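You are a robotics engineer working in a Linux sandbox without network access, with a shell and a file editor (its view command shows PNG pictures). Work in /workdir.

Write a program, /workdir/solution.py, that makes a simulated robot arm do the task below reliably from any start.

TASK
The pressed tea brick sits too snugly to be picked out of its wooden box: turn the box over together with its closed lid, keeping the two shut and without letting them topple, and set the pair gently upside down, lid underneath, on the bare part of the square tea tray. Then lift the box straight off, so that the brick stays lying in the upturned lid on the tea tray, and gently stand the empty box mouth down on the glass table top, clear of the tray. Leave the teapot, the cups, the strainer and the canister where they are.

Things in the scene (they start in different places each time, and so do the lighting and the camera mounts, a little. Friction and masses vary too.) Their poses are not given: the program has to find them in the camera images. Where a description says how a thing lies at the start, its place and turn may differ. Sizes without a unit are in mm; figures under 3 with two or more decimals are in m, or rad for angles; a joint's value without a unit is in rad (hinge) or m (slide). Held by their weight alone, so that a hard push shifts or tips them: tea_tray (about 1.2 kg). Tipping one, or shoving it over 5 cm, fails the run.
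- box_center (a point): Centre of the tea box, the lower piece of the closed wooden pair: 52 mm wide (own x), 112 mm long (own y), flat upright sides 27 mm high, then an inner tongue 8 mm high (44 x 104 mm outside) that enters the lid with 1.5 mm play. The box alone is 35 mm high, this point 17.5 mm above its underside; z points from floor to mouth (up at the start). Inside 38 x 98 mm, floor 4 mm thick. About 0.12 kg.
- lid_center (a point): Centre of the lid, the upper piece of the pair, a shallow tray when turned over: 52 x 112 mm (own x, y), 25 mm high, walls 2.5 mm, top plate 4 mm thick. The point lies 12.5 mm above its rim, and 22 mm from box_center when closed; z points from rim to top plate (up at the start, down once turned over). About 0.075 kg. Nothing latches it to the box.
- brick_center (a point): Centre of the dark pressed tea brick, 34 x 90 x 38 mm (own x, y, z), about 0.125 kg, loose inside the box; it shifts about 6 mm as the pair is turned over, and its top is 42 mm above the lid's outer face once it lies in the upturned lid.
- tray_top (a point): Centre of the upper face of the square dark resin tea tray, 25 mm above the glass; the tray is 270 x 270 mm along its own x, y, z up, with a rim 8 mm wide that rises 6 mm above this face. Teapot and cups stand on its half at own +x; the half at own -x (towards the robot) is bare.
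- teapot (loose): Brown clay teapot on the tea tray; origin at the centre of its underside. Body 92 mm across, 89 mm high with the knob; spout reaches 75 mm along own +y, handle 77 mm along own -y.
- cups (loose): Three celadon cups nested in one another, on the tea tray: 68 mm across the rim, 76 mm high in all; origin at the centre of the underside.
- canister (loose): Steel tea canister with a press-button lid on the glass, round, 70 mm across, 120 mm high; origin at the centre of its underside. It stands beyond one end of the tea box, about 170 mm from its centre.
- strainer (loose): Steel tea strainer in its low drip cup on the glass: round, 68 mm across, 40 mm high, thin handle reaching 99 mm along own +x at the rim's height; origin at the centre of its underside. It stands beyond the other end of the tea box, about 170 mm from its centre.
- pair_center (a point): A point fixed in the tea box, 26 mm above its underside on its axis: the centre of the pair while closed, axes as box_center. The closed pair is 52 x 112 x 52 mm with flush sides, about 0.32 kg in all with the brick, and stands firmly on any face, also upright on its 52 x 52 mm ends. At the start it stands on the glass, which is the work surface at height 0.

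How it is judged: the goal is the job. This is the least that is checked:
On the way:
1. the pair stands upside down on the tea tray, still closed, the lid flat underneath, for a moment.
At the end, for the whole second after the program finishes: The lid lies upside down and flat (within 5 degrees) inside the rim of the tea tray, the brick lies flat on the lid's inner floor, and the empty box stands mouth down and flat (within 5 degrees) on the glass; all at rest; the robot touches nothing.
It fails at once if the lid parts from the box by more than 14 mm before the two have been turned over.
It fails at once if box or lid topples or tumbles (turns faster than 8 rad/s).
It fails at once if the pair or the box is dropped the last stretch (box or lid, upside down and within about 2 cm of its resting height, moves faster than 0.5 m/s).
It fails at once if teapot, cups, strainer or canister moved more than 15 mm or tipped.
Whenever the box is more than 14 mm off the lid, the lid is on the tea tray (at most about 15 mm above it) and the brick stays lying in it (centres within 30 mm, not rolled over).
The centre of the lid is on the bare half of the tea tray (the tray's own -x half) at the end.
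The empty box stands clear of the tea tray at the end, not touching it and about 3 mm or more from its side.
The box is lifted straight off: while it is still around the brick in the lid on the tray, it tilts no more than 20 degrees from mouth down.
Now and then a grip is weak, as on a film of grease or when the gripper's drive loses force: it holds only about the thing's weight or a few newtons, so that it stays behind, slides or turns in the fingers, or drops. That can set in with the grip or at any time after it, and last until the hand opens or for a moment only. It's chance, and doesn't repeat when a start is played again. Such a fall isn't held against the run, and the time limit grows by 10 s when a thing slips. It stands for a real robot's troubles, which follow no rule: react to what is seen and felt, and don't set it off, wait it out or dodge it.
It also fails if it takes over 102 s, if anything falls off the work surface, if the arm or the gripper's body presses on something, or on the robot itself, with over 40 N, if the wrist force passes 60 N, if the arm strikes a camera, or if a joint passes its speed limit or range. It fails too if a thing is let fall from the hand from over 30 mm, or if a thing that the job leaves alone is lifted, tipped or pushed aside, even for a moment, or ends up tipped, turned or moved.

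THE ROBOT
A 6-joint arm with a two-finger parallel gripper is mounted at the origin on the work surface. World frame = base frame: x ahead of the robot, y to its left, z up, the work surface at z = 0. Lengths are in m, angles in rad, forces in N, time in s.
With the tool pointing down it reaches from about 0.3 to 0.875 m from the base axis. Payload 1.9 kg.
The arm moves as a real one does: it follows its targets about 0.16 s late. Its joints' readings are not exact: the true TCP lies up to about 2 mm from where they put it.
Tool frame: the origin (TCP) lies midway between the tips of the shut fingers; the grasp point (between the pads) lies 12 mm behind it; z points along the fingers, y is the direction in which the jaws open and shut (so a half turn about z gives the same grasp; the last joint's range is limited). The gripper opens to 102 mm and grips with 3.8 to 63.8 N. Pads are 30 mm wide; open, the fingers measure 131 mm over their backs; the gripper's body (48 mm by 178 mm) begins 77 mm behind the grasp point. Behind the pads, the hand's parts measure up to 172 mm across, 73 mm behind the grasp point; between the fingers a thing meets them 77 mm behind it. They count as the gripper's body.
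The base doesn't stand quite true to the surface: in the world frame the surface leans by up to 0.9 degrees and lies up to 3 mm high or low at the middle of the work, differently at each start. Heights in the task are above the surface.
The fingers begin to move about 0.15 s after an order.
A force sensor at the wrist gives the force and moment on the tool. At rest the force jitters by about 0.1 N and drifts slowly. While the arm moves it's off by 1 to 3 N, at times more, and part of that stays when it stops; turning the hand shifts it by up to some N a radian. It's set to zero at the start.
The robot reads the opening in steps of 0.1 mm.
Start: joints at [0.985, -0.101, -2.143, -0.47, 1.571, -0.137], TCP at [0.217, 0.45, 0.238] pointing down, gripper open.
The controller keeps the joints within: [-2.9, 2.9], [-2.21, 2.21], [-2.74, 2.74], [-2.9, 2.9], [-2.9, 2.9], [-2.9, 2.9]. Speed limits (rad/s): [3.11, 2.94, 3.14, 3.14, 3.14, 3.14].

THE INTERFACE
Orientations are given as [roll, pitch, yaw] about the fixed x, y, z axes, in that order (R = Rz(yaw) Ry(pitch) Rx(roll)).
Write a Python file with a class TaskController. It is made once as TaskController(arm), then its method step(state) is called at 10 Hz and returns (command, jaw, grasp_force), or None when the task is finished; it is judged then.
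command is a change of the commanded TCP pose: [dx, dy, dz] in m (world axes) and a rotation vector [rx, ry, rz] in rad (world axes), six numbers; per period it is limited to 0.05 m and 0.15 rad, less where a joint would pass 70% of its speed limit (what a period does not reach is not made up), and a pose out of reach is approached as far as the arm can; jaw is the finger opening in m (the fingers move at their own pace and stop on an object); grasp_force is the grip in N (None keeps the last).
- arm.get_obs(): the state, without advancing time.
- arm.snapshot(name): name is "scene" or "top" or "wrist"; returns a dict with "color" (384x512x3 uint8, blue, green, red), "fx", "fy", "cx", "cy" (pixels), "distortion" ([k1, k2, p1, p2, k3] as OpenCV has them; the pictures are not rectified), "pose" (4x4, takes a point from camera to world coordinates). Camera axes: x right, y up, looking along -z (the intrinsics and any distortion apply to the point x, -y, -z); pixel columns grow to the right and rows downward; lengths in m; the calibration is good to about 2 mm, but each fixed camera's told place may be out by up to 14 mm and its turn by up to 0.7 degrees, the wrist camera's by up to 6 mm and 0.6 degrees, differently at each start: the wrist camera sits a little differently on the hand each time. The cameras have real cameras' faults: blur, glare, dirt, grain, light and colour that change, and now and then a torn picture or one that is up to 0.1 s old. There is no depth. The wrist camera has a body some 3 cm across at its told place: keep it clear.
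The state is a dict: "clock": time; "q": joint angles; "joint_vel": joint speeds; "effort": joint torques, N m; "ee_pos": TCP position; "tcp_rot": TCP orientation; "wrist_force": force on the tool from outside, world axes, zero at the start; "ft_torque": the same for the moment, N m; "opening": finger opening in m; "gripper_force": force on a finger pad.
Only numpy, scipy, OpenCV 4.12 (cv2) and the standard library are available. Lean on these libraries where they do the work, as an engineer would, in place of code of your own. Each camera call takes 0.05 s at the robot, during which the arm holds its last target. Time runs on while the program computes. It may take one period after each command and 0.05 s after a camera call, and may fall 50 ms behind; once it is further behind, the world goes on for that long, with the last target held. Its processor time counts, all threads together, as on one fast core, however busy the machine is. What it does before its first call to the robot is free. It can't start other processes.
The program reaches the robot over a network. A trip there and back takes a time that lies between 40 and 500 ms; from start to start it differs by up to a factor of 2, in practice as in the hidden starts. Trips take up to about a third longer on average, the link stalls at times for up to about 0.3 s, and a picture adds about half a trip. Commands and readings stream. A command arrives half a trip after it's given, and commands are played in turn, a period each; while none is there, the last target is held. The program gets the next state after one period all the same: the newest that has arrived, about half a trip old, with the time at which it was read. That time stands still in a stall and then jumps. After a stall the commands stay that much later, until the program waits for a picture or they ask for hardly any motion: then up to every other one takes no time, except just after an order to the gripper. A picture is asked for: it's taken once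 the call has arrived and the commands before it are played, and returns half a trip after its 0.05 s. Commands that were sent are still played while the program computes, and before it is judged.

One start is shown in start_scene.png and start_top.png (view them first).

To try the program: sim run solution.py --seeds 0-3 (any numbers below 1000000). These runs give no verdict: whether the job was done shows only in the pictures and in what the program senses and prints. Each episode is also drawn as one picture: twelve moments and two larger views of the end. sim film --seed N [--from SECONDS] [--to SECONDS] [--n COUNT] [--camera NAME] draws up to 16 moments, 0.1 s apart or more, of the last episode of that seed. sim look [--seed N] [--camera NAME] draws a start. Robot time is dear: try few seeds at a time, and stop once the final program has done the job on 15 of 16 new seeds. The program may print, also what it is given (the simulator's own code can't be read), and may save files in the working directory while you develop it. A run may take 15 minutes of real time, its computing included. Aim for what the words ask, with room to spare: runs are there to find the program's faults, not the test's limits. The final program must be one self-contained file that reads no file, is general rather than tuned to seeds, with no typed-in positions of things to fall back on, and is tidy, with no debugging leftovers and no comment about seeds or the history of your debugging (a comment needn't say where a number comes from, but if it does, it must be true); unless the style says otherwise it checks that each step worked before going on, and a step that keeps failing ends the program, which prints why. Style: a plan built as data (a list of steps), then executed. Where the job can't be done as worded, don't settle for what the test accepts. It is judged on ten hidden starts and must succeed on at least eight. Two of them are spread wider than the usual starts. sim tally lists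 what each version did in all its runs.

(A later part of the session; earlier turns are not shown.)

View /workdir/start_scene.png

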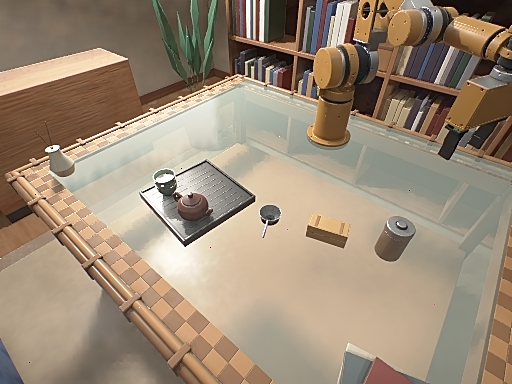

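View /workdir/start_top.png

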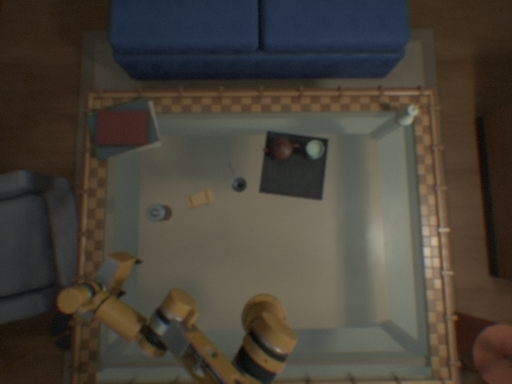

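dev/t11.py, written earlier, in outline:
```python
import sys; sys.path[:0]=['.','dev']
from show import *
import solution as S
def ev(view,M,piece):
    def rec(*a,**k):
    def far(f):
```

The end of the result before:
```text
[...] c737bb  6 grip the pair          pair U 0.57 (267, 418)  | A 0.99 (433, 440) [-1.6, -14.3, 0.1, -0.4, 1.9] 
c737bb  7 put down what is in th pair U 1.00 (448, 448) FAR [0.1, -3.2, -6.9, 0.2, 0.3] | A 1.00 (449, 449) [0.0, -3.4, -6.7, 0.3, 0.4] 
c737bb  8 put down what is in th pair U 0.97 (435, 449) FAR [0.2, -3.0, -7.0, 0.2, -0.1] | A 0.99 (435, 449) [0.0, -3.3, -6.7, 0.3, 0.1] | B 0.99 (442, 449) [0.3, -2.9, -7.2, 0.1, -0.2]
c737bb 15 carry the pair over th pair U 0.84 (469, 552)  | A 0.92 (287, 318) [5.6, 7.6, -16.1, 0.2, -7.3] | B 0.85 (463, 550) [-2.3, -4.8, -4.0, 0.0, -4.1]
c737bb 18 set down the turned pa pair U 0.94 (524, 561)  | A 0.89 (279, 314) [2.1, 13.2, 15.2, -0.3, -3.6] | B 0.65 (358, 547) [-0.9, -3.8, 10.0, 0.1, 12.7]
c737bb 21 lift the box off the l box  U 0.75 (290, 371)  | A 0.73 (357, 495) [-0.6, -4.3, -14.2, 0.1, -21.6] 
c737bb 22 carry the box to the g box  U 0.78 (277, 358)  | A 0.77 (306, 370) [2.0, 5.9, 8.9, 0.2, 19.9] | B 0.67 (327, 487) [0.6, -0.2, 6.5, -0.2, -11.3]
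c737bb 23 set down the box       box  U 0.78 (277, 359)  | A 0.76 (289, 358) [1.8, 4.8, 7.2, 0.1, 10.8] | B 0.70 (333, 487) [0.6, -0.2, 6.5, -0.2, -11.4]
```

```bash
cd /workdir && cat > dev/t12.py <<'E'
import sys; sys.path[:0]=['.','dev']
from t11 import *
def like(view,before,piece,pose):
    hull=cv2.convexHull(view.project(transform(frame(pose),corners(piece))).astype(np.int32))
    mask=cv2.dilate(cv2.fillConvexPoly(np.zeros(view.image.shape[:2],np.uint8),hull,1),np.ones((9,9)))>0
    a,b=view.wood[mask][:,:2].ravel(),before.wood[mask][:,:2].ravel()
    r=[a@b/np.linalg.norm(a)/np.linalg.norm(b)]
    for sg in (1,-1):
        a,b=np.maximum(sg*view.wood[mask][:,0],0),np.maximum(sg*before.wood[mask][:,0],0)
        r.append(np.corrcoef(a,b)[0,1])
    return np.array(r)
out=[]
for tag in TAGS[1:]:
  log,pics,lines=load(tag); ref=None; print(tag,[l[:42] for l in lines if 'False' in l])
  for k,p in enumerate(pics):
    if not p.get('fits'): continue
    n,name,M,sup,e=max(p['fits'],key=lambda f:f[3]); w=p['what']
    if n!='fit_held' or 'check' in w: continue
    v=view_of(p)
    if w.startswith('grip'): ref=v; refrel=np.linalg.inv(v.hand[0])@frame(e); refpc=PCS[name]; continue
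    pose=pose_of(v.hand[0]@refrel,e)
    if name=='box' and refpc is PAIR: pose=box_of(pose)
    r=like(v,ref,PCS[name],pose)
    print(f"   {k:2d} {w[:28]:28s} {name:4s}",r, fm(pose_of(M,e)-pose))
    if min(r)<.6: out+=[(f'{tag} {k} {r}',np.hstack([np.clip(x.image-8,0,255).astype(np.uint8)[90:320,100:320] for x in (ref,v)]))]
sheet(out,'m1.png',4)
E
python3 dev/t12.py
```

View /workdir/m1.png

```text
67d50b [' 45.9 carry the box to the glass         F']
    7 turn the pair on end         pair [0.69 0.82 0.78] [-0.0, -1.3, -1.0, 0.0, 2.6]
    8 set down the upright pair    pair [0.72 0.84 0.77] [-0.1, -1.2, -1.0, 0.1, 2.7]
   11 carry the pair over the tray pair [0.91 0.95 0.94] [0.4, 2.5, -1.6, 0.1, -0.2]
   12 turn the pair lid down       pair [0.77 0.81 0.86] [0.1, -1.6, -2.1, -0.1, 0.1]
   13 set down the turned pair     pair [0.72 0.81 0.81] [0.0, -1.6, -1.8, -0.1, 0.5]
   18 lift the box                 box  [0.91 0.95 0.91] [-0.2, 2.0, -3.9, -0.3, -3.5]
   19 carry the box to the glass   box  [0.76 0.86 0.72] [-0.3, -0.1, -1.4, 0.0, 6.4]
   20 put down what is in the hand box  [0.76 0.86 0.72] [-0.4, -0.1, -1.4, -0.1, 6.5]
   21 put down what is in the hand box  [0.62 0.74 0.51] [-0.3, -1.8, -3.0, -0.1, 7.1]
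7027d8 [' 22.3 lift the upright pair              F']
    7 turn the pair on end         pair [0.66 0.92 0.53] [-0.1, -1.2, 1.1, 0.1, -0.0]
    8 set down the upright pair    pair [0.62 0.89 0.5 ] [-0.1, -1.2, 1.2, 0.1, -0.3]
   11 put down what is in the hand pair [0.98 1.   0.98] [0.1, -1.2, -0.7, 0.1, 0.6]
   15 carry the pair over the tray pair [0.91 0.96 0.91] [0.6, 1.4, 0.7, -0.1, 1.6]
   16 turn the pair lid down       pair [0.78 0.92 0.71] [-0.4, -1.8, -1.4, 0.0, -3.8]
   17 set down the turned pair     pair [0.75 0.92 0.64] [-0.4, -1.5, -1.2, 0.1, -3.5]
   21 lift the box off the lid     box  [0.98 0.99 0.98] [-0.5, -2.8, 0.7, -0.1, 2.4]
   22 carry the box to the glass   box  [0.91 0.95 0.92] [-0.5, -0.8, 0.8, -0.2, -1.6]
   23 set down the box             box  [0.91 0.95 0.92] [-0.6, -0.7, 0.7, -0.1, -1.6]
4a119d [' 14.5 turn the pair on end               F']
    7 put down what is in the hand pair [0.48 0.57 0.42] [1.1, -6.7, -20.4, -0.1, -27.4]
    8 put down what is in the hand pair [0.48 0.56 0.43] [0.2, -3.5, -25.2, -0.4, -30.8]
    9 put down what is in the hand pair [0.47 0.56 0.42] [-0.6, 0.9, -25.8, 0.1, -24.6]
   13 turn the pair on end         pair [0.84 0.91 0.88] [-0.6, 0.5, -5.4, 0.2, 4.7]
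   14 set down the upright pair    pair [0.84 0.92 0.88] [-0.6, 0.6, -5.4, 0.2, 4.7]
   17 carry the pair over the tray pair [0.96 0.99 0.97] [-0.5, -0.8, -7.2, -0.4, -1.2]
   18 carry the pair over the tray pair [0.84 0.88 0.86] [-0.8, -0.8, -6.8, -0.4, -1.3]
   19 turn the pair lid down       pair [0.71 0.75 0.8 ] [-1.3, -6.9, 0.9, 0.4, -1.3]
   20 set down the turned pair     pair [0.61 0.7  0.65] [-1.4, -7.2, 1.5, 0.3, -0.7]
   23 lift the box off the lid     box  [0.95 0.96 0.96] [-0.6, -1.6, -0.8, -0.1, -2.9]
   24 carry the box to the glass   box  [0.9  0.95 0.89] [-0.2, 1.5, -0.7, -0.2, 0.5]
   25 set down the box             box  [0.89 0.95 0.87] [-0.2, 1.5, -0.7, -0.2, 0.4]
7f3abe [' 22.2 lift the upright pair              F', ' 49.8 carry the box to the glass         F']
    7 turn the pair on end         pair [0.61 0.88 0.47] [0.8, 0.0, -4.0, 0.2, 2.6]
    8 set down the upright pair    pair [0.61 0.89 0.47] [1.0, 0.3, -4.2, 0.2, 2.6]
   11 put down what is in the hand pair [0.95 0.97 0.97] [-2.1, -6.9, -1.1, 0.2, -1.8]
   15 carry the pair over the tray pair [0.9  0.96 0.93] [0.1, -1.5, -0.4, 0.4, -1.1]
   16 carry the pair over the tray pair [0.85 0.93 0.86] [0.5, 0.0, -0.6, 0.3, 0.2]
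   17 turn the pair lid down       pair [0.8  0.86 0.8 ] [0.1, -1.0, -1.1, 0.3, -2.1]
   18 set down the turned pair     pair [0.77 0.84 0.76] [0.1, -0.8, -0.7, 0.3, -1.7]
   21 lift the box off the lid     box  [0.97 0.99 0.97] [0.5, -1.8, -0.5, -0.1, 0.3]
   25 lift the box                 box  [0.94 0.98 0.93] [-0.4, -0.2, -1.5, -0.2, -2.1]
   26 carry the box to the glass   box  [0.89 0.95 0.79] [-0.1, 2.4, -0.4, -0.1, 1.6]
   27 set down the box             box  [0.89 0.95 0.79] [-0.1, 2.4, -0.4, -0.1, 1.6]
0701e9 [' 22.8 lift the upright pair              F', ' 32.8 lift the pair                      F', ' 43.2 carry the pair over the tray       F']
    7 turn the pair on end         pair [0.75 0.87 0.82] [-0.2, 0.1, 0.7, 0.1, -0.7]
    8 set down the upright pair    pair [0.72 0.86 0.77] [-0.2, 0.2, 0.7, 0.0, -0.5]
   11 put down what is in the hand pair [0.82 0.86 0.85] [0.0, 3.0, -4.3, -0.2, -2.7]
   12 put down what is in the hand pair [0.84 0.88 0.87] [-0.1, 2.9, -4.3, -0.2, -2.5]
   16 put down what is in the hand pair [0.95 0.96 0.98] [-0.1, -1.3, 1.3, 0.0, -0.1]
   20 carry the pair over the tray pair [-0.    0.21 -0.09] [0.7, 9.0, -37.3, -0.4, -2.9]
   21 carry the pair over the tray pair [-0.01  0.21 -0.1 ] [0.7, 9.3, -37.5, -0.4, -3.0]
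   22 put down what is in the hand pair [ 0.    0.21 -0.09] [0.2, 9.3, -39.8, -0.5, -0.5]
   26 carry the pair over the tray pair [0.87 0.84 0.96] [0.2, 3.8, -0.6, -0.4, -4.1]
   27 carry the pair over the tray pair [0.87 0.87 0.92] [0.4, 3.6, 0.0, -0.1, -4.5]
   28 turn the pair lid down       pair [0.71 0.74 0.83] [-0.0, -0.3, -3.2, 0.0, -4.0]
   29 set down the turned pair     pair [0.66 0.73 0.78] [0.0, -0.7, -1.6, 0.1, -2.4]
   32 lift the box off the lid     box  [0.96 0.97 0.94] [-0.0, 3.3, 1.1, -0.2, -0.7]
   33 carry the box to the glass   box  [0.83 0.87 0.86] [0.4, 3.4, -1.0, -0.1, -0.7]
   34 set down the box             box  [0.83 0.88 0.87] [0.3, 3.4, -1.2, -0.1, -0.9]
d3897b [' 45.3 carry the box to the glass         F']
    7 turn the pair on end         pair [0.57 0.83 0.52] [0.4, 0.0, -1.3, 0.1, 1.1]
    8 set down the upright pair    pair [0.59 0.84 0.55] [0.3, -0.1, -1.2, 0.1, 1.1]
   11 carry the pair over the tray pair [0.9  0.97 0.94] [-0.1, -2.2, 1.8, 0.5, 0.4]
   12 carry the pair over the tray pair [0.88 0.93 0.93] [-0.1, -2.7, 1.7, 0.6, 0.1]
   13 turn the pair lid down       pair [0.83 0.91 0.83] [-0.1, -2.0, -3.4, 0.6, -2.5]
   14 set down the turned pair     pair [0.81 0.9  0.79] [-0.2, -1.9, -3.1, 0.6, -2.2]
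   18 lift the box off the lid     box  [0.88 0.96 0.82] [0.1, -2.3, -1.5, 0.0, 1.3]
   19 carry the box to the glass   box  [0.81 0.89 0.65] [-0.0, 1.8, -27.8, -0.4, -13.8]
   20 carry the box to the glass   box  [0.81 0.89 0.64] [-0.0, 1.5, -26.1, -0.4, -13.8]
   21 put down what is in the hand box  [0.8  0.89 0.63] [-0.1, 1.7, -27.4, -0.5, -13.7]
   22 put down what is in the hand box  [0.72 0.88 0.57] [1.3, 7.5, -24.6, -0.5, -13.7]
   23 put down what is in the hand box  [0.72 0.87 0.55] [1.3, 7.8, -24.3, -0.5, -13.3]
   24 put down what is in the hand box  [0.72 0.88 0.59] [1.4, 7.6, -24.2, -0.5, -13.3]
   25 put down what is in the hand box  [0.71 0.89 0.54] [1.3, 7.2, -24.0, -0.5, -14.2]
980aaf [' 31.8 turn the pair lid down             F']
    7 turn the pair on end         pair [0.66 0.93 0.48] [0.8, -1.2, 0.4, 0.2, -0.5]
    8 set down the upright pair    pair [0.68 0.93 0.5 ] [0.8, -1.2, 0.5, 0.2, -0.6]
   11 carry the pair over the tray pair [0.92 0.95 0.95] [0.8, -2.7, 1.3, 0.6, 0.6]
   12 carry the pair over the tray pair [0.9  0.94 0.92] [0.9, -4.9, -0.0, 0.5, -0.9]
   13 put down what is in the hand pair [0.3  0.53 0.22] [0.7, -0.4, -20.9, 0.1, 19.6]
   14 put down what is in the hand pair [0.31 0.53 0.22] [0.7, -0.3, -21.0, 0.1, 19.7]
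   15 put down what is in the hand pair [0.34 0.53 0.27] [0.3, 2.7, -21.1, -0.1, 17.9]
   19 lift the box off the lid     box  [0.96 0.99 0.96] [0.8, -1.7, -2.5, -0.1, -0.1]
   20 carry the box to the glass   box  [0.93 0.95 0.92] [0.2, 0.2, -1.4, -0.2, -1.3]
   21 set down the box             box  [0.93 0.95 0.91] [0.1, 0.4, -2.3, -0.2, -2.4]
e64256 [' 39.0 carry the box to the glass         F']
    7 turn the pair on end         pair [0.72 0.91 0.65] [-0.1, 1.2, 0.7, 0.1, -0.1]
    8 set down the upright pair    pair [0.71 0.91 0.67] [-0.1, 1.4, 0.7, 0.0, 0.2]
   11 carry the pair over the tray pair [0.89 0.95 0.88] [-0.0, 1.2, -2.4, -0.3, 0.3]
   12 carry the pair over the tray pair [0.88 0.94 0.88] [-0.1, 1.1, -2.4, -0.3, 0.2]
   13 turn the pair lid down       pair [0.56 0.63 0.69] [-0.3, -2.8, -0.9, -0.1, 0.4]
   14 set down the turned pair     pair [0.52 0.62 0.63] [-0.3, -2.7, -0.1, -0.1, 1.0]
   17 lift the box off the lid     box  [0.94 0.95 0.98] [-0.5, -1.9, -1.2, -0.2, -2.0]
998a20 [' 13.3 lift the pair                      F']
    7 put down what is in the hand pair [0.97 0.99 0.98] [0.4, 0.4, -0.7, -0.2, -1.5]
   11 turn the pair on end         pair [0.68 0.87 0.71] [0.4, 0.1, 0.2, 0.1, -0.0]
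   12 set down the upright pair    pair [0.67 0.86 0.7 ] [0.4, 0.3, 0.2, -0.0, -0.2]
   15 carry the pair over the tray pair [0.93 0.94 0.95] [0.7, -0.6, 0.7, -0.0, -0.7]
   16 carry the pair over the tray pair [0.92 0.94 0.94] [0.6, -0.7, 0.6, -0.0, -0.7]
   17 turn the pair lid down       pair [0.79 0.89 0.77] [0.4, -0.5, -2.4, 0.3, -3.7]
   18 set down the turned pair     pair [0.76 0.89 0.69] [0.5, -0.3, -1.4, 0.2, -2.8]
   22 lift the box off the lid     box  [0.94 0.98 0.92] [0.3, -1.0, -0.4, 0.0, 1.1]
   23 carry the box to the glass   box  [0.87 0.94 0.8 ] [0.4, 1.3, -3.2, -0.4, -0.7]
   24 set down the box             box  [0.87 0.94 0.76] [0.2, 1.5, -2.8, -0.3, 0.2]
5d02f2 [' 14.8 turn the pair on end               F', ' 29.7 move up to the pair                F', ' 34.6 move up to the pair                F', ' 39.4 move up to the pair                F']
    7 put down what is in the hand pair [0.54 0.79 0.41] [1.8, 3.3, -6.6, 0.2, -3.5]
    8 put down what is in the hand pair [0.51 0.7  0.42] [3.2, 7.5, -6.5, 0.0, -8.8]
    9 put down what is in the hand pair [0.51 0.7  0.41] [3.0, 7.0, -6.1, 0.0, -8.1]
   10 put down what is in the hand pair [0.47 0.63 0.52] [4.8, 12.6, -8.4, -0.1, -18.3]
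   11 put down what is in the hand pair [0.47 0.62 0.51] [4.9, 12.7, -8.5, -0.0, -18.5]
   12 put down what is in the hand pair [0.48 0.7  0.49] [5.2, 14.1, -5.9, 0.1, -19.6]
8297ec [' 39.2 lift the box off the lid           F']
    7 turn the pair on end         pair [0.62 0.88 0.44] [0.5, 0.4, -0.0, 0.1, -0.7]
    8 set down the upright pair    pair [0.61 0.88 0.43] [0.5, 0.4, -0.1, 0.1, -0.8]
   11 carry the pair over the tray pair [0.91 0.96 0.93] [0.0, -1.3, -0.8, -0.2, 0.1]
   12 carry the pair over the tray pair [0.89 0.94 0.9 ] [0.2, -1.5, -0.4, -0.4, -0.2]
   13 turn the pair lid down       pair [0.79 0.88 0.77] [-0.0, -0.6, -1.0, -0.1, -0.9]
   14 set down the turned pair     pair [0.74 0.87 0.7 ] [0.1, -0.4, -0.6, -0.1, -0.6]
   17 put down what is in the hand box  [0.53 0.59 0.48] [-0.3, -7.7, -9.6, -0.4, 45.6]
   18 put down what is in the hand box  [0.52 0.58 0.49] [0.1, -3.4, -16.3, -0.3, 33.0]
   19 put down what is in the hand box  [0.5  0.68 0.24] [-0.7, -9.0, -9.7, -0.1, 32.8]
   20 put down what is in the hand box  [0.53 0.69 0.27] [-0.7, -8.9, -5.9, -0.0, 33.1]
   21 put down what is in the hand box  [0.53 0.69 0.28] [-0.7, -8.9, -5.8, -0.0, 33.2]
   25 lift the box                 box  [0.95 0.98 0.9 ] [0.2, -2.3, -3.1, -0.3, -1.4]
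   26 carry the box to the glass   box  [0.92 0.95 0.91] [0.1, -0.5, -0.7, -0.3, -1.5]
   27 set down the box             box  [0.92 0.96 0.91] [0.1, -0.5, -0.3, -0.4, -1.1]
5f82c4 [' 25.4 carry the pair over the tray       F', ' 44.5 carry the pair over the tray       F']
    7 turn the pair on end         pair [0.68 0.9  0.63] [0.8, 0.7, -0.5, 0.2, 1.2]
    8 set down the upright pair    pair [0.71 0.91 0.66] [0.8, 0.6, -0.4, 0.2, 0.9]
   11 carry the pair over the tray pair [0.89 0.94 0.93] [5.7, 13.9, -13.5, 0.0, 0.6]
   12 carry the pair over the tray pair [0.89 0.94 0.93] [5.8, 14.1, -13.5, 0.1, 1.0]
   13 put down what is in the hand pair [0.89 0.93 0.93] [5.5, 14.3, -13.1, -0.0, 0.7]
   14 put down what is in the hand pair [0.9  0.95 0.93] [5.4, 14.0, -13.2, 0.0, 0.5]
   15 put down what is in the hand pair [0.91 0.95 0.93] [9.5, 23.5, -0.0, 0.1, 2.8]
   16 put down what is in the hand pair [0.91 0.95 0.93] [8.9, 21.2, -0.7, -0.0, -0.1]
   20 carry the pair over the tray pair [0.95 0.98 0.96] [5.6, 14.6, -12.6, -0.2, 0.2]
   21 carry the pair over the tray pair [0.94 0.98 0.96] [5.7, 14.8, -12.6, -0.1, 0.6]
   22 put down what is in the hand pair [0.94 0.98 0.96] [5.4, 15.0, -12.4, -0.2, 0.4]
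   23 put down what is in the hand pair [0.95 0.97 0.97] [5.3, 14.6, -12.5, -0.2, -0.1]
   24 put down what is in the hand pair [0.94 0.97 0.97] [9.0, 22.9, 0.2, -0.2, 1.0]
   25 put down what is in the hand pair [0.94 0.97 0.97] [9.2, 24.3, 0.7, -0.1, 2.6]
   29 carry the pair over the tray pair [0.93 0.97 0.96] [5.4, 13.9, -13.6, -0.2, -0.0]
   30 carry the pair over the tray pair [0.93 0.97 0.96] [0.5, -0.2, -0.8, 0.0, 0.6]
   31 carry the pair over the tray pair [0.88 0.95 0.9 ] [0.3, -1.0, -0.5, -0.1, -0.2]
   32 turn the pair lid down       pair [0.76 0.88 0.74] [0.7, 0.2, -1.3, 0.3, -1.4]
   33 set down the turned pair     pair [0.73 0.87 0.7 ] [0.7, 0.3, -1.1, 0.3, -1.3]
   36 lift the box off the lid     box  [0.97 0.99 0.96] [-0.3, -3.0, -1.2, -0.1, -1.9]
   37 carry the box to the glass   box  [0.89 0.93 0.91] [-0.1, -0.2, 0.5, -0.0, -0.6]
   38 set down the box             box  [0.89 0.92 0.9 ] [-0.1, -0.2, 0.5, -0.0, -0.5]
c737bb [' 18.7 turn the pair on end               F']
    7 put down what is in the hand pair [0.77 0.92 0.68] [0.1, -4.6, -14.1, 0.2, 0.3]
    8 put down what is in the hand pair [0.78 0.92 0.68] [0.1, -4.4, -14.1, 0.2, -0.0]
    9 put down what is in the hand pair [0.64 0.9  0.48] [0.1, -1.1, -14.7, 0.1, -0.3]
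   13 bring the pair into the open pair [0.91 0.96 0.93] [0.4, -0.9, 1.8, 0.1, -1.2]
   14 bring the pair into the open pair [0.9  0.93 0.93] [-0.7, -1.8, 1.0, -0.1, -2.1]
   15 carry the pair over the tray pair [0.9  0.93 0.93] [-0.8, -2.3, 0.6, -0.0, -2.2]
   16 carry the pair over the tray pair [0.9  0.95 0.9 ] [0.3, -0.5, 1.8, 0.0, -0.9]
   17 turn the pair lid down       pair [0.78 0.91 0.75] [-1.0, -3.8, 0.1, 0.2, -3.1]
   18 set down the turned pair     pair [0.76 0.9  0.73] [-0.8, -3.5, 2.5, 0.0, 0.7]
   21 lift the box off the lid     box  [0.98 0.99 0.97] [-0.5, -3.6, 1.4, 0.0, -1.5]
   22 carry the box to the glass   box  [0.92 0.97 0.86] [-0.1, 0.5, 2.0, -0.1, -1.4]
   23 set down the box             box  [0.92 0.96 0.85] [-0.2, 0.5, 2.1, -0.1, -1.3]
```

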